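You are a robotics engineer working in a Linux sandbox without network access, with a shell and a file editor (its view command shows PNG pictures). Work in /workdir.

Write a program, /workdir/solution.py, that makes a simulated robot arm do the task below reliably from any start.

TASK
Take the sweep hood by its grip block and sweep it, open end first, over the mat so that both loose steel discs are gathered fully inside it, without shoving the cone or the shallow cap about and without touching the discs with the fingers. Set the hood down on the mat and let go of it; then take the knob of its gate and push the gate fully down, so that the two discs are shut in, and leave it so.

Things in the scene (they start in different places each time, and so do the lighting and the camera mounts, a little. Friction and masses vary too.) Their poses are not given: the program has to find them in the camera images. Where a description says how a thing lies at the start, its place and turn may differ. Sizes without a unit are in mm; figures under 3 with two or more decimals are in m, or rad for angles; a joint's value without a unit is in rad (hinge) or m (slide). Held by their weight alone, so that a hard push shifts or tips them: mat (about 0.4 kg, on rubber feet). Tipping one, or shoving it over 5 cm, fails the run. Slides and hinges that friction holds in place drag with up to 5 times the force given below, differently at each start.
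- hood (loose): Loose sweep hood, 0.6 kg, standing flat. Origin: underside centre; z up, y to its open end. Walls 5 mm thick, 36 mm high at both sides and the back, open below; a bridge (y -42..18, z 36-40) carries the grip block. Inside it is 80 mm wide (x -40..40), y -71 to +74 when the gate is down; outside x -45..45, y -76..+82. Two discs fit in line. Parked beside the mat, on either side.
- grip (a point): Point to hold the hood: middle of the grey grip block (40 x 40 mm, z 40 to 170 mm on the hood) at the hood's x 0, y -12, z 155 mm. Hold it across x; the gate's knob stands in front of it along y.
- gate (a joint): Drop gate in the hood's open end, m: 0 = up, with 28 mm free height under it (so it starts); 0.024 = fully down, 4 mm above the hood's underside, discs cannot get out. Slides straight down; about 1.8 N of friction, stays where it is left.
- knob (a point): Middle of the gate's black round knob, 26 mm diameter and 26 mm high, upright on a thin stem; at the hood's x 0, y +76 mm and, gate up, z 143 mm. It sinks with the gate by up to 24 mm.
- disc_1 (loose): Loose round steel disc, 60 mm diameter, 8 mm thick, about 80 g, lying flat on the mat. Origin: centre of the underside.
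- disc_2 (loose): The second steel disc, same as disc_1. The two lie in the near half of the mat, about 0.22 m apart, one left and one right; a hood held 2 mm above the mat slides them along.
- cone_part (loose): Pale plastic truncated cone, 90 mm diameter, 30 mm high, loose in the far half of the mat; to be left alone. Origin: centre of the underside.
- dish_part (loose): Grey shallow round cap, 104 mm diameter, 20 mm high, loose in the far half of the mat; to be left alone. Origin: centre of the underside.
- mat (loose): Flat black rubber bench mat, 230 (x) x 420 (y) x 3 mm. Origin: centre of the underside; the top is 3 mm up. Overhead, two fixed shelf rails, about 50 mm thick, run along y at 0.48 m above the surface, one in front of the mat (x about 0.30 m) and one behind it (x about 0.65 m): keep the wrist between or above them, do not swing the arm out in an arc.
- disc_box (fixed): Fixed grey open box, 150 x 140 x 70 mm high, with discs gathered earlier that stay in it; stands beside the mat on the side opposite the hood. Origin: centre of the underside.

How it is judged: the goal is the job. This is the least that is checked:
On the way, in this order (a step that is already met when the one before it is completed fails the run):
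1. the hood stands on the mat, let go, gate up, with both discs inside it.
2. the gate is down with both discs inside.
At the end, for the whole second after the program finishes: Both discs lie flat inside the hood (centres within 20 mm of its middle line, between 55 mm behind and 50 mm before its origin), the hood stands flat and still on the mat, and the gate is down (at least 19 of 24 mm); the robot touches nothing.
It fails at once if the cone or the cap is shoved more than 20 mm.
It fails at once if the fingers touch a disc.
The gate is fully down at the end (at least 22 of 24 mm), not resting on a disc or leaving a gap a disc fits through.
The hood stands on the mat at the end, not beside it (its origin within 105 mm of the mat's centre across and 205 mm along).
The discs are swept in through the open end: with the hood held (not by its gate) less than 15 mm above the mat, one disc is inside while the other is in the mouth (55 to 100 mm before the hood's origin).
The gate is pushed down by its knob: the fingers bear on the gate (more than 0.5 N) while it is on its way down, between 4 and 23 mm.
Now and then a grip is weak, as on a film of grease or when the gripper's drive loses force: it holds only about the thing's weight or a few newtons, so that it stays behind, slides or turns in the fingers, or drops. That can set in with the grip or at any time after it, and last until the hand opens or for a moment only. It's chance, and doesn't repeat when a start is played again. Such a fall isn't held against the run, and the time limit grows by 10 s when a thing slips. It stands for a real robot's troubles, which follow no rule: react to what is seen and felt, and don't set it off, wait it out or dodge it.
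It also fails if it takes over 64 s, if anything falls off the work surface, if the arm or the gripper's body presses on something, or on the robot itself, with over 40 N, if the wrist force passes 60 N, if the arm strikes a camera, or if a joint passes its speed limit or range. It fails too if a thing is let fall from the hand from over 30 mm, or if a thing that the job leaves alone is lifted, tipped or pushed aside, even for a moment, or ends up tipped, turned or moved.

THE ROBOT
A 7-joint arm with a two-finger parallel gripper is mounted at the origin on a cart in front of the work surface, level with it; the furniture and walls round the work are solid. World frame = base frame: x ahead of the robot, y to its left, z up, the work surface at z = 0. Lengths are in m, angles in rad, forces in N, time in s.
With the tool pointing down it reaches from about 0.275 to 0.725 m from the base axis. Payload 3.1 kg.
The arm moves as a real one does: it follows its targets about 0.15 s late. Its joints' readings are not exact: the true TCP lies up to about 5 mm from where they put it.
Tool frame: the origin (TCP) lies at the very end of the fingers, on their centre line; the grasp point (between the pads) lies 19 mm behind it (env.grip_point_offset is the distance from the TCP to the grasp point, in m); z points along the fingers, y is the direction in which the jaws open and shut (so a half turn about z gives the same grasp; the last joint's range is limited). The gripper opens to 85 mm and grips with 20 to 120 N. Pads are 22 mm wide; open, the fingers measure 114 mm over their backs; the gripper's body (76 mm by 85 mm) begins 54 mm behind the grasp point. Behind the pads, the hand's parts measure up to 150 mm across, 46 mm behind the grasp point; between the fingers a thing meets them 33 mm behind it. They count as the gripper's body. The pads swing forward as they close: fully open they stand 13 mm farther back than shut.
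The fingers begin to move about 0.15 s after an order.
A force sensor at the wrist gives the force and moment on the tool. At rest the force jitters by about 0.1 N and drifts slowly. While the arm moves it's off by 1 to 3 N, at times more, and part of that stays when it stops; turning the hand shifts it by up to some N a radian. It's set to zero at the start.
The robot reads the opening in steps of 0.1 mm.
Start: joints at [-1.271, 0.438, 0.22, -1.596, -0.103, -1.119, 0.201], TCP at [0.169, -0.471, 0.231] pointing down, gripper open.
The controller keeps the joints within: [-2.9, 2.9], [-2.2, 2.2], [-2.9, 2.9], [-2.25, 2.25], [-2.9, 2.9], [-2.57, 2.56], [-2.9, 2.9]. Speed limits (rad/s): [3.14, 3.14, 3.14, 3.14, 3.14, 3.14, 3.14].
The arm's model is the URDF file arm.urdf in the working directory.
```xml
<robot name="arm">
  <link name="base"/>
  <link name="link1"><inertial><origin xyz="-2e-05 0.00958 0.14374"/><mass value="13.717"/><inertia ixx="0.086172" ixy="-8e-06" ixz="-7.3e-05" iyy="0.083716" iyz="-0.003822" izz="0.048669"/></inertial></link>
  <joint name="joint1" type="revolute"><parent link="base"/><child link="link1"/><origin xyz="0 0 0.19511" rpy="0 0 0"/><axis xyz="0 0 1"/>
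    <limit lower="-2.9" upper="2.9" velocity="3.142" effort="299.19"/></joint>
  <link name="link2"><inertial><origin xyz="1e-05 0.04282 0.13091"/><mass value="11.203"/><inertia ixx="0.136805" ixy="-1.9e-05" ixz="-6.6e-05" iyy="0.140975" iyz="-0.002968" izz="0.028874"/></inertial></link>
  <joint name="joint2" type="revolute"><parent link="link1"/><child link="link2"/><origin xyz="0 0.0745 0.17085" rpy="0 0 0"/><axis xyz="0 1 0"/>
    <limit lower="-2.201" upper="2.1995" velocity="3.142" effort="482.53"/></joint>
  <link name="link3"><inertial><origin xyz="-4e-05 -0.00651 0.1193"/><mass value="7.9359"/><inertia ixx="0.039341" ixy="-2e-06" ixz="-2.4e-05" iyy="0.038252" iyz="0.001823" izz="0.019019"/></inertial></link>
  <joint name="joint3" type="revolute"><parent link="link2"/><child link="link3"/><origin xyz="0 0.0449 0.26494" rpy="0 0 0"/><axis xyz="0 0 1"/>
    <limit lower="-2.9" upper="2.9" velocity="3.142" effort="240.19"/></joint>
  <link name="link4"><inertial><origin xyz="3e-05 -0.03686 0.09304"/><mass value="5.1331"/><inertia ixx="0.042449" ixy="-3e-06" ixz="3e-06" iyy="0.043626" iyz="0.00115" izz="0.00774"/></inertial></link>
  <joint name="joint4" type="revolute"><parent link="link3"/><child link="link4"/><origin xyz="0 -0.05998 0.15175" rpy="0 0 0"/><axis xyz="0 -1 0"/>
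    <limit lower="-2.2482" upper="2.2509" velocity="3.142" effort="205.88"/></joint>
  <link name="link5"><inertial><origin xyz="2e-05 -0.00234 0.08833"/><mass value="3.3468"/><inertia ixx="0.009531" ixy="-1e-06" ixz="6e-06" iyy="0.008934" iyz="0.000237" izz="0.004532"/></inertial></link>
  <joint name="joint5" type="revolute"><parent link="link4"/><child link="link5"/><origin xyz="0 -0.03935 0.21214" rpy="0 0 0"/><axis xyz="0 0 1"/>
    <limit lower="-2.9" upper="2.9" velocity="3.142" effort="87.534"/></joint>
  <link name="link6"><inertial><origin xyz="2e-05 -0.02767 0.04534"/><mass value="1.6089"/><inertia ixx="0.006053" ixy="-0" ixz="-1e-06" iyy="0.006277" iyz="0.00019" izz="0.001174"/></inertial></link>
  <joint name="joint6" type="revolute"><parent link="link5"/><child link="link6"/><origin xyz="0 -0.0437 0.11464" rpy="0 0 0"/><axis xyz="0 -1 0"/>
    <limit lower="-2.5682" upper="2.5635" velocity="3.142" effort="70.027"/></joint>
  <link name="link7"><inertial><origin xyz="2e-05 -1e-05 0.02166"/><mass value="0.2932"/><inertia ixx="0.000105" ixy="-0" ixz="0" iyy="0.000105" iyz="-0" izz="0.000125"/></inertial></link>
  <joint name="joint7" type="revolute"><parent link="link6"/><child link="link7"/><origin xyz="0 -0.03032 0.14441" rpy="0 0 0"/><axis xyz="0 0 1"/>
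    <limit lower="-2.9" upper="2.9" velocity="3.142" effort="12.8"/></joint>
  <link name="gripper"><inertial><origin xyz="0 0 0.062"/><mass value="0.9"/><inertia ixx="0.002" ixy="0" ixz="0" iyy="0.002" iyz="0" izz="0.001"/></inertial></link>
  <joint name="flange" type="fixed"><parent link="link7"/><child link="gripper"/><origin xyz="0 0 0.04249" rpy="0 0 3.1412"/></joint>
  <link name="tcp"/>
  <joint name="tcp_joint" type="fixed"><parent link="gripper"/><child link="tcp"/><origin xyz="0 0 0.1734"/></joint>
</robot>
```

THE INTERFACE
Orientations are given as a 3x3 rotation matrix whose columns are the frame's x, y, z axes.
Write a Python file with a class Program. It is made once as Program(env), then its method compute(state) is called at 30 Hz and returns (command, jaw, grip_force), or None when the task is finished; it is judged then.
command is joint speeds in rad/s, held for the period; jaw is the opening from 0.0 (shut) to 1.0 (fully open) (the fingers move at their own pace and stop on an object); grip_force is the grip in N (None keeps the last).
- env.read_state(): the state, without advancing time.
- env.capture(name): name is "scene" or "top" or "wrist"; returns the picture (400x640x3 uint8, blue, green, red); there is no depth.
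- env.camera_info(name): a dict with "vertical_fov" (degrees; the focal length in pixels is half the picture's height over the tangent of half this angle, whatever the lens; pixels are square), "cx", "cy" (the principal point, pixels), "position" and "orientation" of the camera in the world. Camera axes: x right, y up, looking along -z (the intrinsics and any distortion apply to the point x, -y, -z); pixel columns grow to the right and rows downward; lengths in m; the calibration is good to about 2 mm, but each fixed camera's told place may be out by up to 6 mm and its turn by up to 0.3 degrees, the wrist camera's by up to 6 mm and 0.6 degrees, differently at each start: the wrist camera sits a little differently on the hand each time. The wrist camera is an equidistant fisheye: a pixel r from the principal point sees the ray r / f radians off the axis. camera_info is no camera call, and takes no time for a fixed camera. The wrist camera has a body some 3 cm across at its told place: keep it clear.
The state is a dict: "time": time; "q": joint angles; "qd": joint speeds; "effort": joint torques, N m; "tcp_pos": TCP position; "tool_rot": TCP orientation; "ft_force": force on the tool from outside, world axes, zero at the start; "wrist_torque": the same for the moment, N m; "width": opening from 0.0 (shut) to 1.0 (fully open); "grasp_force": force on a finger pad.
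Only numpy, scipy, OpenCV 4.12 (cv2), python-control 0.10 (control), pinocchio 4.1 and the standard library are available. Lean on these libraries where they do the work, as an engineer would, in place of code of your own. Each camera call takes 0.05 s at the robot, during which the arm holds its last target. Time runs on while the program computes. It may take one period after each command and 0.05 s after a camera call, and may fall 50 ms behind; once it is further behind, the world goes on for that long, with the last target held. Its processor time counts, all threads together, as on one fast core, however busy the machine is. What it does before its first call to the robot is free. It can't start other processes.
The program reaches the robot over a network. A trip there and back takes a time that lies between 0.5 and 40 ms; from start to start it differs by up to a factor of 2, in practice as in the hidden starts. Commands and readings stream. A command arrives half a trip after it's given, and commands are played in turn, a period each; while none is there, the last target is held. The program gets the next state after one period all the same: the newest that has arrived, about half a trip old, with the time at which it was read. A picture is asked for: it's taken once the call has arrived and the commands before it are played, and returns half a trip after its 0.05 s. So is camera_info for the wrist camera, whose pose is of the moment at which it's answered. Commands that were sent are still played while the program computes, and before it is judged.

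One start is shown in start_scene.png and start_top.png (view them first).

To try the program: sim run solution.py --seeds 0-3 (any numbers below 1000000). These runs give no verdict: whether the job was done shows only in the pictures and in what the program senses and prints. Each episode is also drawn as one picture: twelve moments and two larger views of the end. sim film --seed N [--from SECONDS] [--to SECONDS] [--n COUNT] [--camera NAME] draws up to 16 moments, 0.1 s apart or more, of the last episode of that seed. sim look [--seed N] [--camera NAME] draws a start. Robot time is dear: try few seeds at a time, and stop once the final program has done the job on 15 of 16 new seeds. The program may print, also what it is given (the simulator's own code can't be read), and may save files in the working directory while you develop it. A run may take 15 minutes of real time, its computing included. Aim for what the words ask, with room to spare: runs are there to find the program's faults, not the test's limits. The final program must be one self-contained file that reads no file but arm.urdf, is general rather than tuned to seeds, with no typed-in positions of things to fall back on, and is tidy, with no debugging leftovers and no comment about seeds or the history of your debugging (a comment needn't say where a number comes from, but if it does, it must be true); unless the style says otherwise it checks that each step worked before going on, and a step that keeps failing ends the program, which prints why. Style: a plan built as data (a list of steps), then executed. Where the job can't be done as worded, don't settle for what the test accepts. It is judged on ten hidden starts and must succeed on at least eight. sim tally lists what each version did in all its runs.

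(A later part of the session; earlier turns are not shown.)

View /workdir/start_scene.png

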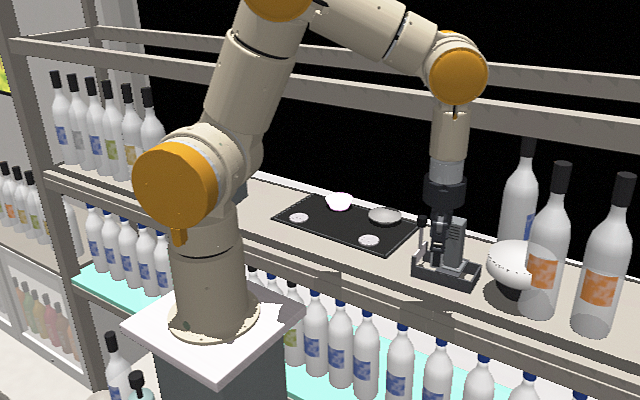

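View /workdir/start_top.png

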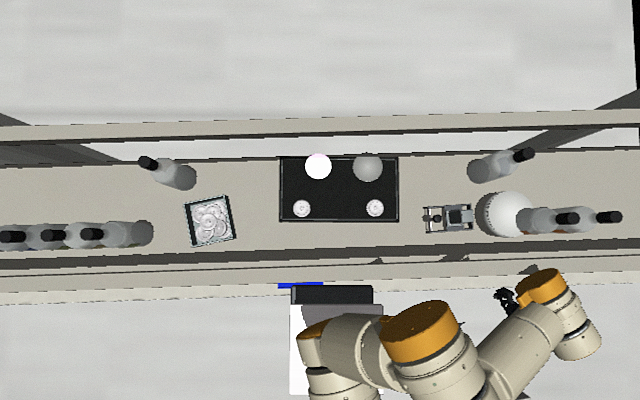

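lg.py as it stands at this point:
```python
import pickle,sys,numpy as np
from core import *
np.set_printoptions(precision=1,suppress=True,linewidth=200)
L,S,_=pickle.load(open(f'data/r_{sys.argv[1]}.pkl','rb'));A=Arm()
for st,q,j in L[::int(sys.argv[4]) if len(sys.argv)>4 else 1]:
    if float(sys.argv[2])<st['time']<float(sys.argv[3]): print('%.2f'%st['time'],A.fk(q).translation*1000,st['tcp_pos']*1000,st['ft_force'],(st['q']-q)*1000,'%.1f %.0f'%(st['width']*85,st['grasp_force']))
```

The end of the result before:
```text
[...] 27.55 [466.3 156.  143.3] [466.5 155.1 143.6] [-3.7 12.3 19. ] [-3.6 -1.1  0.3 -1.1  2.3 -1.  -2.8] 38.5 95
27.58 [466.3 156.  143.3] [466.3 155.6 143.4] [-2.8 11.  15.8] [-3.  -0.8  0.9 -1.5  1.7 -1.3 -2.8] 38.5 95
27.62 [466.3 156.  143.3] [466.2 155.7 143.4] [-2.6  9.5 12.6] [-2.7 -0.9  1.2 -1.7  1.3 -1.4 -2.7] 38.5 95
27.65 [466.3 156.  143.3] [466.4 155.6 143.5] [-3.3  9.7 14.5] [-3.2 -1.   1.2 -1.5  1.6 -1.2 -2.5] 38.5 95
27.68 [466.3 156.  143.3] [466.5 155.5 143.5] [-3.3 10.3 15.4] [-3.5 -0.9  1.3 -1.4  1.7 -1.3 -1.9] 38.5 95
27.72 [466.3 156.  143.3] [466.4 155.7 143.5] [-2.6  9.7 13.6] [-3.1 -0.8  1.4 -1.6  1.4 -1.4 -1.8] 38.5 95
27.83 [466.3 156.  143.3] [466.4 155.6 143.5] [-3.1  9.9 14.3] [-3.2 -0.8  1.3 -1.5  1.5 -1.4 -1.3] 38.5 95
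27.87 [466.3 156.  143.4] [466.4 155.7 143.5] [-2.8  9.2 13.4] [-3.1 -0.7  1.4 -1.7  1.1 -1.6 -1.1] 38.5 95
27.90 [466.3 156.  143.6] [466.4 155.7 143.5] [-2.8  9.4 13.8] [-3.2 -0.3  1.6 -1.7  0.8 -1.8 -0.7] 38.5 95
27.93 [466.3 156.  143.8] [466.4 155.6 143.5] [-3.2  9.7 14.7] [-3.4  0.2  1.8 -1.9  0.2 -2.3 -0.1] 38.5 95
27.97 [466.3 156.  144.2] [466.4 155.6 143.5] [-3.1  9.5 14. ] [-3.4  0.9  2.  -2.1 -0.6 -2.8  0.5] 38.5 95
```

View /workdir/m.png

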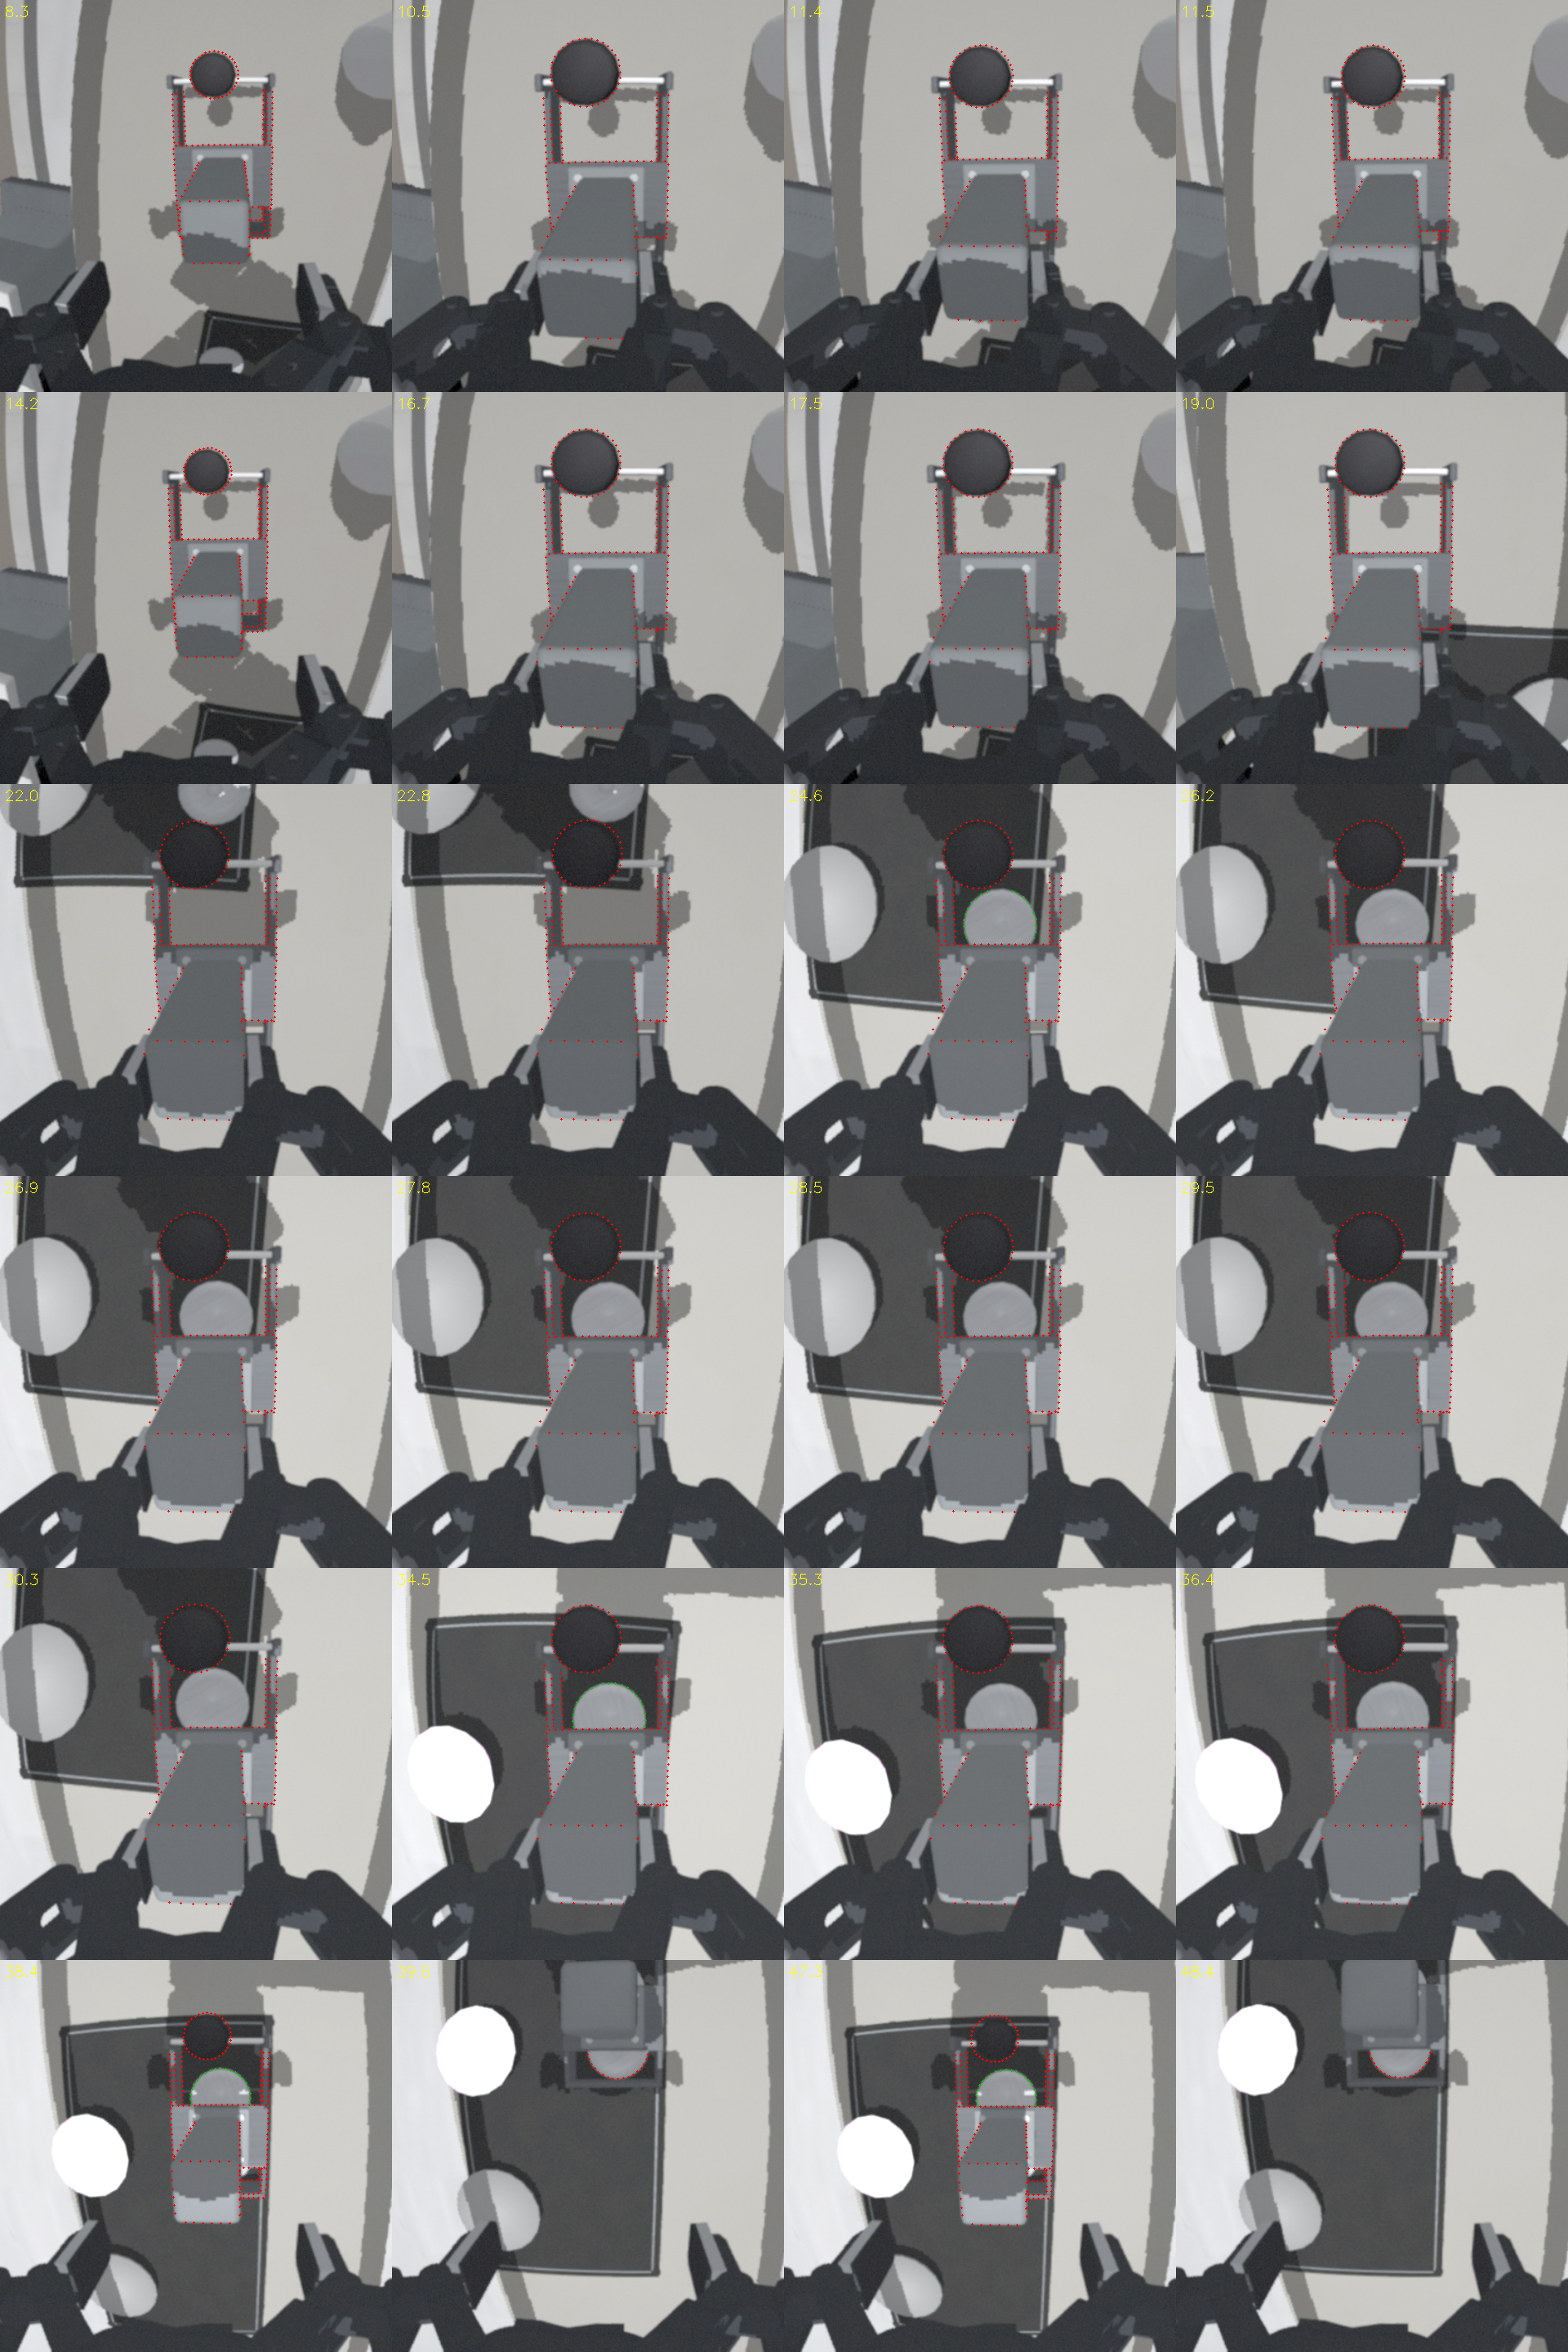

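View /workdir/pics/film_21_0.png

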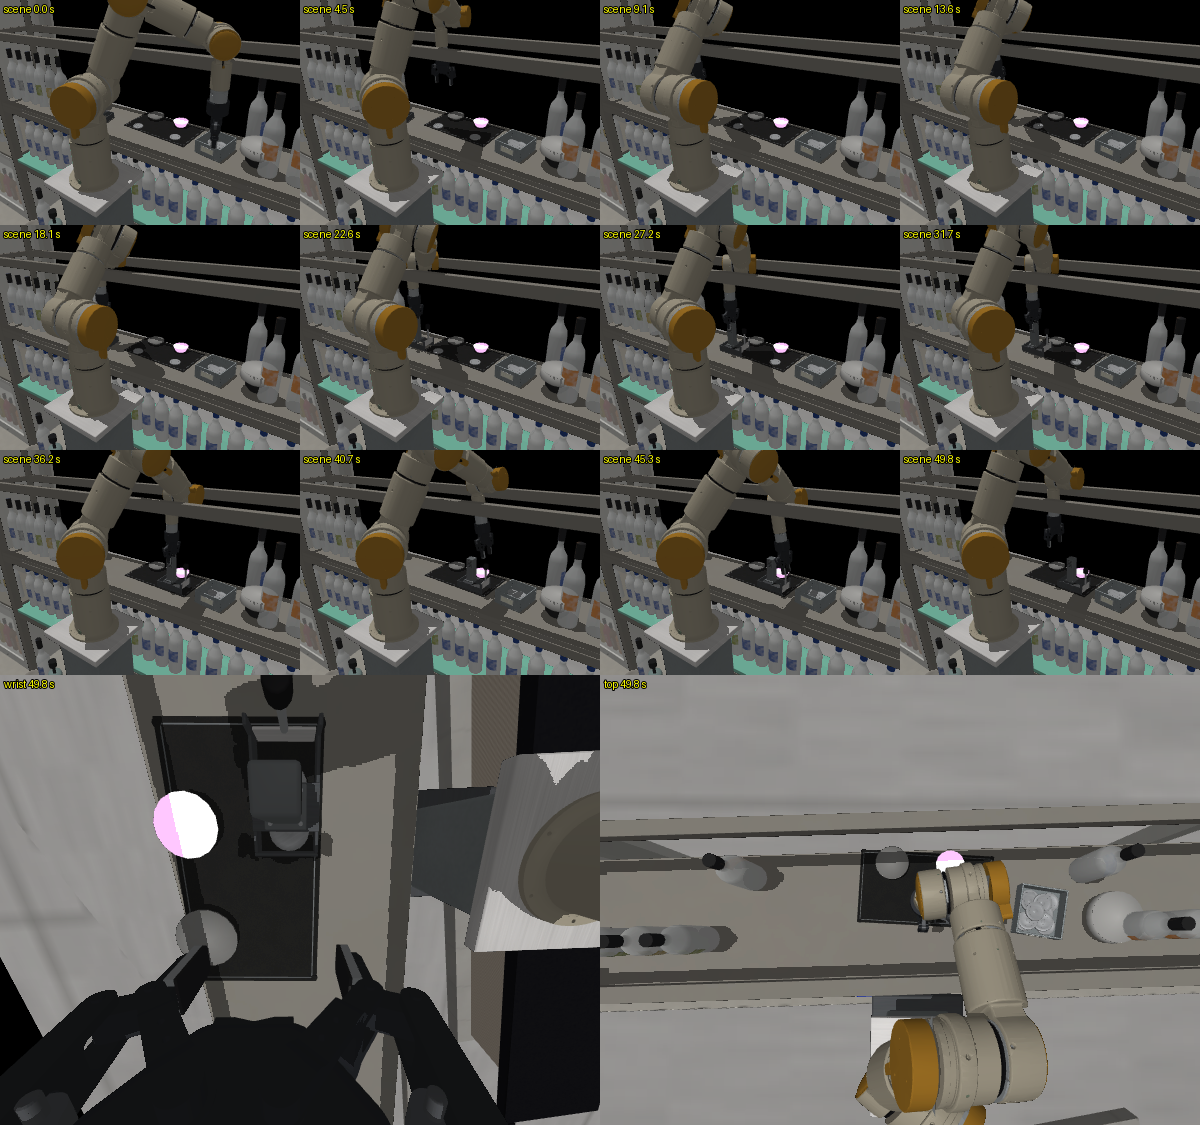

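```bash
cd /workdir; python3 lg.py dded3d 29.5 36.5 3; echo; python3 lg.py dded3d 41 45.6 2; echo;  python3 lg.py dded3d 9.3 11.5 2
```

```text
29.57 [466.2 153.7 144.2] [467.  150.5 143.6] [3.4 2.5 2.8] [-5.3 -0.4 -0.7 -2.4 -2.6 -3.  -1.6] 38.5 94
29.68 [466.2 153.7 144.6] [466.7 150.9 143.5] [ 4.4  0.1 -0.7] [-4.4  0.3  0.1 -2.9 -4.5 -3.2  0.2] 38.5 93
29.77 [466.2 153.7 145.2] [466.2 151.2 143.4] [ 3.7 -1.1 -1.7] [-4.1  1.7  1.8 -3.8 -6.9 -3.3  3.2] 38.5 93
29.88 [466.2 153.7 145.5] [465.5 152.2 143.5] [ 2.5 -2.4 -2.9] [-3.   2.4  2.6 -4.  -6.2 -2.9  5.1] 38.5 93
29.98 [466.2 153.7 145.5] [465.1 153.9 144. ] [ 1.8 -1.7 -3.7] [-1.3  2.5  2.7 -2.7 -2.6 -1.4  4.1] 38.5 93
30.07 [466.2 153.7 145.5] [465.  154.7 144.2] [ 1.6 -2.2 -4.2] [-0.4  2.6  2.7 -1.9 -1.1 -0.7  2.6] 38.5 93
30.18 [466.2 153.7 145.5] [465.1 154.8 144.3] [ 1.3 -1.6 -3.9] [-0.   2.6  2.1 -1.4 -0.4 -0.4  1.7] 38.5 93
30.36 [466.2 154.  145.5] [465.2 154.6 144.4] [ 0.6 -0.9 -3.4] [-1.7  2.4  1.1 -1.5  2.2 -1.1 -2.5] 38.5 93
30.46 [466.3 154.7 145.4] [465.2 154.5 144.5] [ 0.8 -1.  -3.8] [ -7.5   1.7   0.7  -4.    8.6  -4.3 -14.7] 38.5 93
30.56 [466.3 155.3 145.4] [465.3 155.5 144.7] [ 1.4 -1.4 -5.8] [ -9.6   1.1   0.2  -4.6  13.6  -5.8 -18.6] 38.5 92
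30.66 [466.3 155.4 145.4] [465.5 156.5 145. ] [ 1.5 -0.6 -6.4] [-4.   1.   0.5 -2.3  8.  -3.2 -9.5] 38.5 92
30.76 [466.3 155.4 145.4] [465.7 156.5 145. ] [ 1.3 -0.3 -6.4] [-0.5  1.   0.5 -0.8  3.4 -1.2 -3.4] 38.5 92
30.86 [466.3 155.4 145.4] [465.8 156.3 145. ] [ 1.4 -0.4 -6.3] [ 0.2  1.   0.4 -0.4  1.8 -0.5 -1.2] 38.5 92
30.96 [466.3 155.4 145.4] [465.9 155.9 145.1] [ 1.1 -0.9 -6.1] [ 0.1  0.7  0.3 -0.4  0.9 -0.2 -0.3] 38.5 92
31.06 [466.3 155.1 145.4] [466.1 155.8 145.3] [ 1.4 -0.7 -6.3] [ 0.9  0.2  0.4 -0.1  0.5 -0.   0.5] 38.5 92
31.16 [466.4 154.1 145.4] [466.2 155.7 145.4] [ 1.5 -0.5 -6.3] [3.  0.7 0.4 1.  0.  0.5 2.5] 38.5 92
31.26 [466.4 152.3 145.4] [466.2 155.7 145.4] [ 1.5 -0.5 -6.5] [ 7.2  1.5  0.4  2.9 -0.5  1.7  6.3] 38.5 92
31.36 [466.5 149.2 145.4] [466.3 155.7 145.7] [ 1.4 -0.5 -6.6] [13.9  2.6  0.4  6.1 -1.2  3.4 10.4] 38.5 92
31.46 [466.6 144.9 145.4] [467.2 153.8 146.3] [ 0.9  0.2 -6.1] [19.6  3.6  0.6 10.4 -2.1  5.8 14.1] 38.5 92
31.56 [466.8 139.3 145.4] [467.1 148.8 146.2] [ 1.3 -0.5 -6.4] [22.9  4.8  0.5 12.5 -3.5  8.9 18.4] 38.5 92
31.66 [467.  132.2 145.4] [466.7 143.1 145.5] [ 1.6  0.  -6.6] [26.6  6.   0.5 12.1 -5.1  8.7 23.2] 38.5 92
31.76 [467.2 123.7 145.4] [467.1 136.4 145.3] [ 1.3  0.1 -6.4] [31.   6.9  0.5 12.9 -6.6  8.4 28.2] 38.5 92
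31.86 [467.5 113.8 145.4] [467.2 129.1 145.4] [ 1.3  0.3 -6.6] [35.7  7.4  0.2 13.6 -5.1  8.3 33.2] 38.5 92
31.96 [467.8 102.7 145.4] [467.4 120.2 145.3] [ 1.   0.1 -6.9] [40.3  7.7  0.1 13.9 -4.7  8.3 38. ] 38.5 92
32.06 [468.2  90.6 145.4] [467.6 110.2 145.3] [ 1.2  0.5 -6.1] [44.6  7.6  0.1 13.6 -4.2  7.9 42.5] 38.5 92
32.16 [468.5  77.4 145.4] [468.   98.9 145.3] [ 1.2 -0.  -6. ] [48.4  7.2  0.1 12.7 -3.8  7.4 46.5] 38.5 92
32.26 [468.9  63.5 145.4] [468.3  86.5 145.3] [ 1.9 -0.  -7.3] [51.3  6.4  0.1 11.2 -3.3  6.5 49.8] 38.5 92
32.36 [469.3  49.1 145.4] [468.7  73.5 145.4] [ 1.2  0.5 -6.9] [53.6  5.3  0.2  9.2 -2.3  5.1 52.4] 38.5 92
32.46 [469.7  34.3 145.4] [469.1  59.4 145.3] [ 0.8  0.5 -5.8] [54.7  3.9  0.2  6.7 -1.8  3.8 54.1] 38.5 92
32.56 [470.2  19.4 145.4] [469.5  44.8 145.4] [ 1.2  0.3 -6.3] [55.   2.3  0.2  3.9 -1.1  2.3 54.9] 38.5 92
32.66 [470.6   4.6 145.4] [469.9  30.  145.4] [ 1.9 -0.4 -6.8] [54.2  0.6  0.2  0.9 -0.3  0.7 54.7] 38.5 92
32.76 [471.   -9.8 145.4] [470.3  15.1 145.4] [ 1.3 -0.1 -5.2] [52.5 -1.1  0.1 -2.   0.4 -0.9 53.6] 38.5 92
32.86 [471.4 -23.7 145.4] [470.5   0.5 145.4] [ 1.3 -0.4 -7. ] [49.8 -2.9  0.1 -5.2  1.3 -2.7 51.6] 38.5 92
32.96 [471.7 -36.9 145.4] [470.3 -13.5 145.4] [ 2.1 -0.4 -6.8] [46.5 -5.4  0.1 -9.6  2.4 -5.2 48.8] 38.5 92
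33.06 [472.1 -49.  145.4] [470.  -26.7 145.5] [ 0.3  0.  -6.9] [ 42.8  -8.3   0.  -14.1   3.6  -7.8  45.3] 38.5 92
33.16 [472.4 -60.1 145.4] [472.7 -39.6 146.9] [ 3.4  0.1 -6.1] [ 38.8 -11.    0.1 -12.8   5.2  -9.9  41.2] 38.5 92
33.26 [472.7 -70.  145.4] [472.9 -51.2 146.7] [ 2.7  0.6 -6.5] [ 34.3  -9.6   0.1 -11.7   6.2  -8.   36.8] 38.5 92
33.36 [472.9 -78.5 145.4] [472.6 -62.2 145.8] [ 2.1 -0.6 -6.1] [ 29.5  -7.4   0.  -11.3   4.4  -7.1  32. ] 38.5 92
33.46 [473.1 -85.6 145.4] [472.8 -71.7 145.5] [ 1.5  0.6 -6.9] [ 24.8  -5.9   0.  -10.3   3.6  -6.3  27.1] 38.5 92
33.56 [473.3 -91.2 145.4] [473.  -79.9 145.3] [ 1.7 -0.7 -6.5] [20.1 -4.8  0.  -8.9  2.8 -5.4 22.1] 38.5 92
33.66 [473.4 -95.5 145.4] [473.1 -86.7 145.3] [ 2.  -0.3 -6.4] [15.6 -3.8 -0.  -7.3  2.2 -4.3 17.3] 38.5 92
33.76 [473.5 -98.6 145.4] [473.2 -92.  145.2] [ 1.7 -0.1 -7. ] [11.4 -2.8 -0.  -5.6  1.6 -3.3 12.8] 38.5 92
33.86 [ 473.5 -100.4  145.4] [473.3 -96.  145.2] [ 1.8 -0.4 -6. ] [ 7.6 -1.9 -0.  -4.   1.1 -2.3  8.7] 38.5 92
33.96 [ 473.6 -101.4  145.4] [473.4 -98.7 145.2] [ 1.3 -0.4 -6.2] [ 4.5 -1.   0.  -2.5  0.7 -1.4  5.2] 38.5 92
34.06 [ 473.6 -101.7  145.4] [ 473.4 -100.3  145.2] [ 1.7 -0.3 -6.4] [ 2.2 -0.4  0.  -1.4  0.3 -0.8  2.6] 38.5 92
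34.16 [ 473.6 -101.7  145.4] [ 473.4 -101.1  145.2] [ 1.3 -0.2 -6.3] [ 0.8 -0.1  0.  -0.7  0.1 -0.3  1. ] 38.5 92
34.26 [ 473.6 -101.7  145.4] [ 473.5 -101.3  145.2] [ 1.4  0.3 -6.7] [ 0.4  0.1  0.1 -0.5  0.2 -0.2  0.4] 38.5 92
34.36 [ 473.6 -101.7  145.4] [ 473.4 -101.4  145.2] [ 1.6  0.4 -6.8] [ 0.3  0.1  0.1 -0.4  0.2 -0.1  0.2] 38.5 92
34.54 [ 473.7 -101.7  145.4] [ 473.5 -101.5  145.3] [ 1.4  0.5 -6.5] [-0.  -0.1  0.1 -0.7  0.3 -0.3 -3.2] 38.5 92
34.64 [ 474.5 -101.7  145.4] [ 473.5 -101.5  145.3] [ 1.3  0.2 -6.7] [ -1.3  -1.8   0.1  -3.7   1.   -2.  -31.1] 38.5 92
34.74 [ 475.6 -101.8  145.4] [ 473.7 -101.9  145.3] [ 1.4  0.5 -6. ] [ -2.7  -3.2   0.1  -6.2   1.2  -3.1 -51.2] 38.5 92
34.84 [ 475.9 -101.8  145.4] [ 474.5 -102.6  145.2] [ 1.3  0.4 -6.6] [ -3.2  -1.9   0.1  -3.9   0.7  -2.  -32.8] 38.5 92
34.94 [ 475.9 -101.8  145.4] [ 475.4 -103.   145.2] [ 1.9  0.  -7.1] [ -3.2  -0.2   0.1  -1.    0.2  -0.8 -11.8] 38.5 92
35.04 [ 475.9 -101.8  145.4] [ 475.4 -103.1  145.2] [ 1.8  0.4 -6.9] [-3.2  0.2  0.1 -0.4 -0.  -0.3 -3.6] 38.5 92
35.14 [ 475.9 -101.8  145.4] [ 475.4 -103.1  145.2] [ 2.   0.2 -7. ] [-3.2  0.2  0.1 -0.4 -0.  -0.1 -1. ] 38.5 92
35.33 [ 475.9 -101.8  145.2] [ 475.4 -103.1  145.2] [ 1.8 -0.2 -6.7] [-2.9 -0.2 -0.  -0.3  0.3  0.2 -0.2] 38.5 92
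35.42 [ 475.9 -101.8  144.6] [ 475.6 -102.6  145.2] [ 2.  -1.1 -6.9] [-2.  -1.4 -0.   0.2  1.3  1.3 -1. ] 38.5 92
35.52 [ 475.9 -101.8  144. ] [ 475.6 -102.4  145. ] [ 2.  -1.2 -6.5] [-1.2 -2.2  0.   0.6  1.4  2.4 -1.3] 38.5 92
35.62 [ 475.9 -101.8  143.4] [ 475.3 -102.1  144.4] [ 1.8 -1.  -6.7] [-0.7 -1.9 -0.   0.8  1.7  3.5 -1.4] 38.5 92
35.73 [ 475.9 -101.8  142.8] [ 475.3 -102.   143.9] [ 2.4 -0.  -4.9] [-0.5 -1.8  0.1  1.4  2.   4.4 -1.5] 38.5 92
35.83 [ 475.4 -101.8  143.7] [ 475.4 -101.7  143.6] [ 2.3  1.  -0.9] [ 0.1  0.2  0.1  0.2 -0.1  0.1  0.2] 38.5 93
35.92 [ 475.4 -101.8  143.7] [ 475.5 -101.6  143.5] [2.3 1.  0.5] [ 0.3  0.4  0.1  0.2 -0.2  0.1  0.5] 38.5 93
36.02 [ 475.4 -101.8  143.7] [ 475.5 -101.6  143.5] [2.4 0.9 0.9] [ 0.3  0.4  0.1  0.2 -0.2  0.1  0.5] 38.5 93
36.12 [ 475.4 -101.8  143.7] [ 475.5 -101.6  143.5] [2.6 1.1 0.9] [ 0.3  0.4  0.1  0.2 -0.2  0.1  0.5] 38.5 93
36.23 [ 475.4 -101.8  143.7] [ 475.5 -101.6  143.5] [2.6 1.2 0.8] [ 0.3  0.4  0.1  0.2 -0.2  0.1  0.5] 38.5 93
36.33 [ 475.4 -101.8  143.7] [ 475.5 -101.6  143.5] [2.5 1.1 0.7] [ 0.3  0.4  0.1  0.2 -0.2  0.1  0.5] 38.5 93

41.06 [ 472.7 -192.8  138.3] [ 471.5 -194.9  156.4] [ 1.3 -1.4 -1.7] [ -9.4 -33.2  -0.6  12.2  37.5  28.6 -35.9] 55.0 0
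41.12 [ 472.7 -192.8  134.7] [ 471.5 -194.2  148.1] [ 1.2 -0.6 -1.2] [ -7.  -24.7  -0.7   8.6  29.   21.3 -27.8] 55.0 0
41.19 [ 472.7 -192.8  133.2] [ 471.6 -193.6  141.4] [ 1.8 -1.1 -1.6] [ -4.6 -15.3  -0.7   5.2  19.2  13.8 -18.5] 55.0 0
41.26 [ 472.7 -192.8  132.9] [ 471.8 -193.2  136.8] [ 2.1 -1.1 -1.3] [ -2.6  -7.1  -0.7   2.6  10.3   7.4 -10.1] 55.0 0
41.33 [ 472.7 -192.8  132.9] [ 472.  -193.1  134.3] [ 2.2 -0.9 -1.3] [-1.3 -2.4 -0.7  1.2  4.7  3.5 -4.7] 55.0 0
41.39 [ 472.7 -192.8  132.9] [ 472.3 -193.1  133.4] [ 2.2 -0.9 -1.2] [-0.6 -0.8 -0.7  0.6  2.1  1.5 -1.9] 55.0 0
41.46 [ 472.7 -192.8  132.9] [ 472.6 -193.2  133.3] [ 2.1 -1.1 -1.3] [-0.3 -0.7 -0.7  0.5  0.9  0.7 -0.7] 55.0 0
41.52 [ 472.7 -192.8  132.9] [ 472.8 -193.1  133.4] [ 1.8 -1.  -1.1] [-0.2 -0.7 -0.3  0.4  0.4  0.3 -0.1] 55.0 0
41.59 [ 472.7 -192.8  132.9] [ 472.9 -193.   133.3] [ 1.8 -0.8 -1.2] [-0.1 -0.7  0.1  0.2  0.2  0.1  0.1] 55.0 0
41.66 [ 472.7 -192.8  132.9] [ 472.9 -193.   133.3] [ 1.9 -0.5 -1.2] [-0.1 -0.7  0.1  0.   0.1  0.   0.2] 55.0 0
41.73 [ 472.7 -192.8  132.9] [ 472.8 -193.   133.3] [ 1.6 -0.8 -1.3] [-0.1 -0.7  0.1 -0.1  0.  -0.   0.2] 53.6 0
41.79 [ 472.7 -192.8  132.9] [ 472.8 -192.9  133.3] [ 1.7 -0.7 -1.2] [-0.1 -0.7  0.2 -0.1 -0.  -0.1  0.2] 44.3 0
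41.86 [ 472.7 -192.8  132.9] [ 472.8 -192.9  133.1] [ 1.6 -0.9 -1.1] [-0.1 -0.5  0.2 -0.1 -0.  -0.1  0.2] 34.4 0
41.92 [ 472.7 -192.8  132.9] [ 472.1 -192.8  132.9] [-2.  -0.9  3.1] [-0.1 -0.   0.1 -0.4  0.   1.2  0. ] 24.6 36
41.99 [ 472.7 -192.8  132.9] [ 472.1 -192.7  132.8] [-1.2 -0.7  3.2] [-0.1  0.1  0.1 -0.6  0.   1.   0.1] 23.8 69
42.06 [ 472.7 -192.8  132.9] [ 472.  -192.7  132.8] [-0.8 -0.7  3.1] [-0.2  0.1  0.1 -0.7  0.1  0.9  0.1] 23.8 69
42.12 [ 472.7 -192.8  132.9] [ 472.  -192.7  132.8] [-0.9 -0.7  2.5] [-0.1  0.   0.1 -0.7  0.   0.9  0.1] 23.8 69
42.19 [ 472.7 -192.8  132.3] [ 472.  -192.7  132.8] [-0.8 -0.5  2.5] [-0.4 -1.2  0.1 -0.4  1.5  1.8 -1.2] 23.8 69
42.26 [ 472.7 -192.8  131.6] [ 472.  -192.7  132.8] [-0.9 -0.6  2.5] [-0.6 -2.5  0.1 -0.1  2.8  2.7 -2.5] 23.8 69
42.33 [ 472.7 -192.8  130.9] [ 472.1 -192.8  132.5] [-1.7 -0.2  3.5] [-0.7 -3.2  0.1  0.1  3.4  3.1 -3. ] 23.8 69
42.39 [ 472.7 -192.8  130.3] [ 472.1 -192.8  131.8] [-2.2  0.7  3.4] [-0.9 -3.1  0.1  0.3  3.8  3.1 -3.3] 23.8 69
42.46 [ 472.7 -192.8  129.6] [ 472.1 -192.8  131. ] [-2.   0.1  3. ] [-1.  -3.   0.1  0.2  3.8  2.9 -3.3] 23.8 69
42.52 [ 472.7 -192.8  128.9] [ 472.1 -192.8  130.3] [-2.4 -0.4  3.5] [-0.7 -2.9  0.   0.1  3.5  2.8 -3.1] 23.8 69
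42.59 [ 472.7 -192.8  128.3] [ 472.1 -192.8  129.7] [-2.6 -0.4  3.6] [-0.6 -3.  -0.   0.2  3.5  2.9 -3.1] 23.8 69
42.66 [ 472.7 -192.8  127.6] [ 472.1 -192.8  129.1] [-2.7 -0.4  3.5] [-0.6 -3.  -0.   0.2  3.5  2.9 -3.2] 23.8 69
42.73 [ 472.7 -192.8  126.9] [ 472.2 -192.8  128.4] [-3.  -0.3  3.5] [-0.6 -3.1 -0.   0.2  3.5  2.9 -3.3] 23.8 69
42.79 [ 472.7 -192.8  126.3] [ 472.1 -192.8  127.7] [-2.8 -0.3  3.3] [-0.6 -3.1 -0.1  0.2  3.6  2.9 -3.3] 23.8 69
42.86 [ 472.7 -192.8  125.6] [ 472.1 -192.8  127.1] [-2.9  0.1  3.5] [-0.6 -3.1 -0.1  0.2  3.6  2.9 -3.3] 23.8 69
42.92 [ 472.7 -192.8  124.9] [ 472.1 -192.8  126.4] [-3.2 -0.3  3.3] [-0.6 -3.1 -0.1  0.2  3.6  2.9 -3.3] 23.8 69
42.99 [ 472.7 -192.8  124.3] [ 472.1 -192.8  125.7] [-3.   0.1  3.4] [-0.6 -3.1 -0.1  0.2  3.6  2.9 -3.3] 23.8 69
43.06 [ 472.7 -192.8  123.6] [ 472.1 -192.8  125.1] [-3.2 -0.1  3.7] [-0.6 -3.1 -0.1  0.2  3.6  2.9 -3.3] 23.8 69
43.12 [ 472.7 -192.8  122.9] [ 472.1 -192.8  124.4] [-3.3 -0.   3.5] [-0.6 -3.1 -0.1  0.2  3.6  2.9 -3.3] 23.8 69
43.19 [ 472.7 -192.8  122.3] [ 472.1 -192.8  123.7] [-3.1 -0.1  3.6] [-0.6 -3.1 -0.1  0.2  3.6  2.9 -3.3] 23.8 69
43.26 [ 472.7 -192.8  121.6] [ 472.1 -192.8  123.1] [-3.2 -0.2  3.6] [-0.6 -3.1 -0.1  0.2  3.6  2.9 -3.3] 23.8 69
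43.33 [ 472.7 -192.8  120.9] [ 472.1 -192.8  122.4] [-3.1 -0.2  3.5] [-0.6 -3.  -0.1  0.2  3.6  2.9 -3.3] 23.8 69
43.39 [ 472.7 -192.8  120.3] [ 472.1 -192.8  121.7] [-3.3  0.   3.2] [-0.6 -3.  -0.1  0.2  3.6  2.9 -3.3] 23.8 69
43.46 [ 472.7 -192.8  119.6] [ 472.1 -192.8  121.1] [-3.5 -0.1  3.3] [-0.6 -3.  -0.1  0.2  3.6  2.9 -3.4] 23.8 69
43.52 [ 472.7 -192.8  118.9] [ 472.1 -192.8  120.4] [-3.5 -0.1  3.5] [-0.6 -3.  -0.1  0.2  3.6  2.9 -3.4] 23.8 69
43.59 [ 472.7 -192.8  118.3] [ 472.1 -192.8  119.7] [-3.5 -0.1  3.2] [-0.6 -3.  -0.1  0.2  3.6  2.9 -3.4] 23.8 69
43.66 [ 472.7 -192.8  117.6] [ 472.1 -192.8  119. ] [-3.6 -0.2  3.7] [-0.6 -3.  -0.1  0.2  3.6  2.9 -3.4] 23.8 69
43.73 [ 472.7 -192.8  116.9] [ 472.1 -192.8  118.4] [-3.7  0.   3.5] [-0.6 -3.  -0.1  0.2  3.7  2.9 -3.4] 23.8 69
43.79 [ 472.7 -192.8  116.3] [ 472.1 -192.8  117.7] [-3.6 -0.2  3.7] [-0.6 -3.  -0.1  0.1  3.7  2.9 -3.4] 23.8 69
43.86 [ 472.7 -192.8  115.6] [ 472.1 -192.8  117. ] [-3.7 -0.2  3.4] [-0.6 -3.  -0.1  0.1  3.7  2.9 -3.4] 23.8 69
43.92 [ 472.7 -192.8  114.9] [ 472.1 -192.8  116.4] [-3.3 -0.4  3.3] [-0.6 -3.  -0.1  0.1  3.7  2.8 -3.4] 23.8 69
43.99 [ 472.7 -192.8  114.3] [ 472.1 -192.8  115.7] [-3.5 -0.9  3.7] [-0.6 -3.  -0.1  0.1  3.7  2.8 -3.4] 23.8 69
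44.06 [ 472.7 -192.8  113.6] [ 472.1 -192.8  115. ] [-3.4 -0.8  3.4] [-0.6 -3.  -0.1  0.1  3.7  2.8 -3.4] 23.8 69
44.12 [ 472.7 -192.8  112.9] [ 472.1 -192.8  114.4] [-3.4 -0.6  3.4] [-0.6 -3.  -0.1  0.1  3.7  2.8 -3.4] 23.8 69
44.19 [ 472.7 -192.8  112.3] [ 472.1 -192.8  113.7] [-3.1 -0.3  3.2] [-0.6 -3.  -0.1  0.1  3.7  2.8 -3.4] 23.8 69
44.26 [ 472.7 -192.8  111.6] [ 472.1 -192.8  113. ] [-3.3 -0.5  3.1] [-0.6 -3.  -0.1  0.1  3.7  2.8 -3.4] 23.8 69
44.33 [ 472.7 -192.8  110.9] [ 472.1 -192.8  112.3] [-3.8 -0.4  3.2] [-0.6 -3.  -0.1  0.1  3.7  2.8 -3.4] 23.8 69
44.39 [ 472.7 -192.8  110.3] [ 472.1 -192.8  111.7] [-3.9 -0.5  3. ] [-0.6 -3.  -0.1  0.1  3.7  2.8 -3.5] 23.8 69
44.46 [ 472.7 -192.8  109.6] [ 472.1 -192.8  111. ] [-3.8 -0.1  2.9] [-0.6 -3.  -0.1  0.1  3.7  2.8 -3.5] 23.8 69
44.52 [ 472.7 -192.8  108.9] [ 472.1 -192.8  110.3] [-3.4 -0.2  3.1] [-0.6 -3.  -0.1  0.1  3.7  2.8 -3.5] 23.8 69
44.59 [ 472.7 -192.8  108.3] [ 472.1 -192.8  109.7] [-3.3 -0.5  3.7] [-0.6 -3.  -0.1  0.1  3.7  2.8 -3.5] 23.8 69
44.66 [ 472.7 -192.8  107.6] [ 472.1 -192.9  109.2] [-4.4 -0.1 10.2] [-0.7 -3.2 -0.1  0.4  3.8  3.3 -3.6] 23.8 69
44.73 [ 472.7 -192.8  106.9] [ 472.2 -193.1  109. ] [-6.   0.1 18.1] [-0.6 -4.   0.1  0.9  4.1  4.3 -3.7] 23.8 70
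44.79 [ 472.2 -193.3  108.8] [ 472.2 -193.3  108.8] [-7.4  0.2 25.1] [-0.1  0.1  0.2 -0.  -0.4  0.   0.3] 23.8 71
44.86 [ 472.2 -193.3  108.8] [ 472.2 -193.4  108.8] [-7.9  0.3 27.1] [-0.   0.3  0.4  0.  -1.   0.2  0.8] 23.8 71
44.92 [ 472.2 -193.3  108.8] [ 472.2 -193.4  108.8] [-7.9  0.2 27.3] [ 0.   0.3  0.4  0.  -1.   0.2  0.8] 23.8 71
44.99 [ 472.2 -193.3  108.8] [ 472.2 -193.4  108.8] [-7.9  0.2 27.1] [-0.   0.3  0.4  0.  -1.   0.2  0.8] 23.8 71
45.06 [ 472.2 -193.3  108.8] [ 472.2 -193.4  108.8] [-8.   0.2 27.1] [-0.   0.3  0.4  0.  -1.   0.2  0.8] 23.8 71
45.12 [ 472.2 -193.3  108.8] [ 472.2 -193.4  108.8] [-7.9  0.2 27. ] [-0.   0.3  0.4  0.  -1.   0.2  0.8] 23.8 71
45.19 [ 472.2 -193.3  108.8] [ 472.2 -193.4  108.8] [-7.9 -0.  27. ] [-0.   0.3  0.4  0.  -1.   0.2  0.8] 23.8 71
45.26 [ 472.2 -193.3  108.8] [ 473.  -192.8  108. ] [ 1.2 -0.9 -1.1] [ 0.2  1.7  0.5 -0.3 -1.4 -2.9  1.3] 29.8 0
45.33 [ 472.2 -193.3  108.8] [ 472.9 -192.8  108.1] [ 0.6 -0.8 -1.3] [ 0.1  1.4  0.6 -0.6 -1.5 -3.   1.3] 39.6 0
45.39 [ 472.2 -193.3  108.8] [ 473.5 -192.7  108.2] [ 2.  -1.  -0.8] [ 0.3  1.5  0.9 -0.1 -1.4 -3.4  1.3] 49.4 0
45.46 [ 472.2 -193.3  108.8] [ 473.2 -192.8  108.1] [ 1.6 -1.3 -1.4] [ 0.1  1.7  0.7 -0.2 -1.4 -3.3  1.3] 54.9 0
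45.52 [ 472.2 -193.3  108.8] [ 473.3 -192.8  108.2] [ 1.5 -1.3 -1.1] [ 0.2  1.4  0.8 -0.3 -1.4 -3.2  1.3] 55.0 0
45.59 [ 472.2 -193.3  108.8] [ 473.2 -192.7  108.1] [ 1.7 -1.1 -1.3] [ 0.2  1.6  0.8 -0.3 -1.4 -3.3  1.3] 55.0 0

9.31 [439.  385.5 147.2] [439.7 385.8 170.6] [ -3.6 -11.9  -0.1] [ -0.7 -34.1   0.2  21.3  31.3  36.3 -20.5] 85.0 0
9.38 [439.  385.5 141.3] [439.2 385.4 160.9] [ -3.6 -11.3  -0. ] [ -0.9 -29.1   0.1  16.7  27.8  30.9 -18.1] 85.0 0
9.44 [439.  385.5 138.5] [438.6 385.1 151.6] [ -4.  -10.9   0.3] [ -0.9 -19.7   0.   10.7  20.1  21.8 -13.2] 85.0 0
9.51 [439.  385.5 138. ] [438.2 384.9 144.4] [ -3.7 -11.2  -1.2] [-0.7 -9.3 -0.1  5.2 11.3 12.3 -7.5] 85.0 0
9.57 [439.  385.5 138. ] [438.1 384.9 140. ] [ -3.5 -11.4  -0.9] [-0.5 -2.6 -0.1  1.9  5.1  5.8 -3.5] 85.0 0
9.64 [439.  385.5 138. ] [438.4 385.2 138.4] [ -3.3 -11.8  -0.3] [-0.3 -0.1 -0.   0.8  2.2  2.5 -1.4] 85.0 0
9.71 [439.  385.5 138. ] [438.9 385.5 138.3] [ -3.7 -11.7  -0.2] [-0.1 -0.2  0.1  0.7  1.   1.1 -0.5] 85.0 0
9.78 [439.  385.5 138. ] [439.1 385.7 138.3] [ -3.7 -11.6   0. ] [ 0.  -0.2  0.1  0.6  0.5  0.4 -0. ] 85.0 0
9.84 [439.  385.5 138. ] [439.1 385.5 138.1] [ -3.5 -11.8   0.1] [-0.  -0.1  0.   0.3  0.2  0.2  0.1] 85.0 0
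9.91 [439.  385.5 138. ] [439.  385.5 138.1] [ -3.6 -11.7   0.1] [ 0.  -0.2  0.1  0.1  0.1  0.   0.2] 85.0 0
9.97 [439.  385.5 138. ] [439.  385.5 138.1] [ -3.8 -11.7  -0.1] [ 0.  -0.1  0.1 -0.   0.1 -0.   0.2] 83.6 0
10.04 [439.  385.5 138. ] [439.  385.5 138.1] [ -3.7 -11.7   0.2] [-0.  -0.2  0.  -0.1  0.  -0.1  0.2] 75.1 0
10.11 [439.  385.5 138. ] [439.  385.5 138. ] [ -3.8 -11.6   0.1] [ 0.  -0.1  0.1 -0.1 -0.  -0.1  0.2] 65.9 0
10.18 [439.  385.5 138. ] [439.  385.5 138.1] [ -3.5 -11.7   0.2] [ 0.  -0.2  0.1 -0.2 -0.  -0.1  0.2] 56.3 0
10.24 [439.  385.5 138. ] [438.9 385.5 138. ] [ -3.6 -11.7   0.2] [-0.  -0.1  0.  -0.2 -0.  -0.1  0.2] 46.3 0
10.31 [439.  385.5 138. ] [439.4 385.8 138.6] [ -4.4 -10.8  -2. ] [-0.2 -0.6  0.4  0.8  0.3 -0.2  0.3] 38.5 92
10.38 [439.  385.5 138. ] [439.5 385.8 138.4] [ -1.1 -12.2   9.3] [-0.1 -0.5  0.2  0.6 -0.  -0.6  0.1] 38.5 94
10.44 [439.  385.5 138. ] [439.5 385.8 138.4] [ -1.4 -12.    8.3] [-0.1 -0.5  0.2  0.5 -0.1 -0.6  0.1] 38.5 94
10.59 [439.  385.5 138.3] [439.4 385.8 138.3] [ -1.9 -10.9   5.4] [-0.  -0.   0.1  0.  -0.5 -1.3  0.9] 38.9 69
10.66 [439.  385.5 139.8] [439.3 385.8 138.2] [ -2.  -10.7   3. ] [ 0.   2.5  0.1 -1.1 -2.8 -3.6  2.4] 39.1 53
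10.72 [439.  385.5 142.8] [439.3 385.8 138.2] [ -2.1 -10.9   2.6] [ 0.2  7.   0.1 -3.3 -7.2 -8.   5.2] 39.1 51
10.79 [439.  385.5 146.4] [439.3 385.8 138.2] [ -2.2 -10.8   2.9] [  0.4  12.7   0.1  -6.1 -12.6 -13.5   8.6] 39.1 51
10.86 [439.  385.5 149.9] [439.1 385.8 138.2] [ -1.6 -10.1  -0.6] [  0.6  17.8   0.1  -9.  -17.1 -18.5   9.8] 39.1 51
10.93 [439.  385.5 152.1] [436.7 384.3 139.3] [ -4.5 -12.6  -5.4] [  0.5  19.   -0.4 -11.8 -15.3 -15.4   8.4] 39.1 49
10.99 [439.  385.5 153. ] [435.9 384.3 143.3] [ -4.2 -11.8  -4.1] [  0.8  13.9  -0.1 -10.4 -10.2 -10.    6. ] 39.1 43
11.06 [439.  385.5 153. ] [436.8 385.2 147.7] [ -3.9 -11.2  -2.9] [ 1.   7.4  0.1 -6.3 -5.4 -5.8  3.5] 39.0 37
11.12 [439.  385.5 153. ] [438.2 385.5 150.6] [ -4.4 -11.8  -2.8] [ 0.7  3.1  0.  -3.  -2.9 -3.3  2. ] 39.0 36
11.19 [439.  385.5 153. ] [438.5 385.6 151.7] [ -4.  -11.4  -4.2] [ 0.8  1.5 -0.  -1.9 -2.  -2.   1.2] 38.7 50
11.26 [439.  385.5 153. ] [438.5 385.6 152. ] [ -3.7 -11.3  -4.2] [ 0.7  1.1 -0.  -1.6 -1.4 -1.6  0.7] 38.6 51
```

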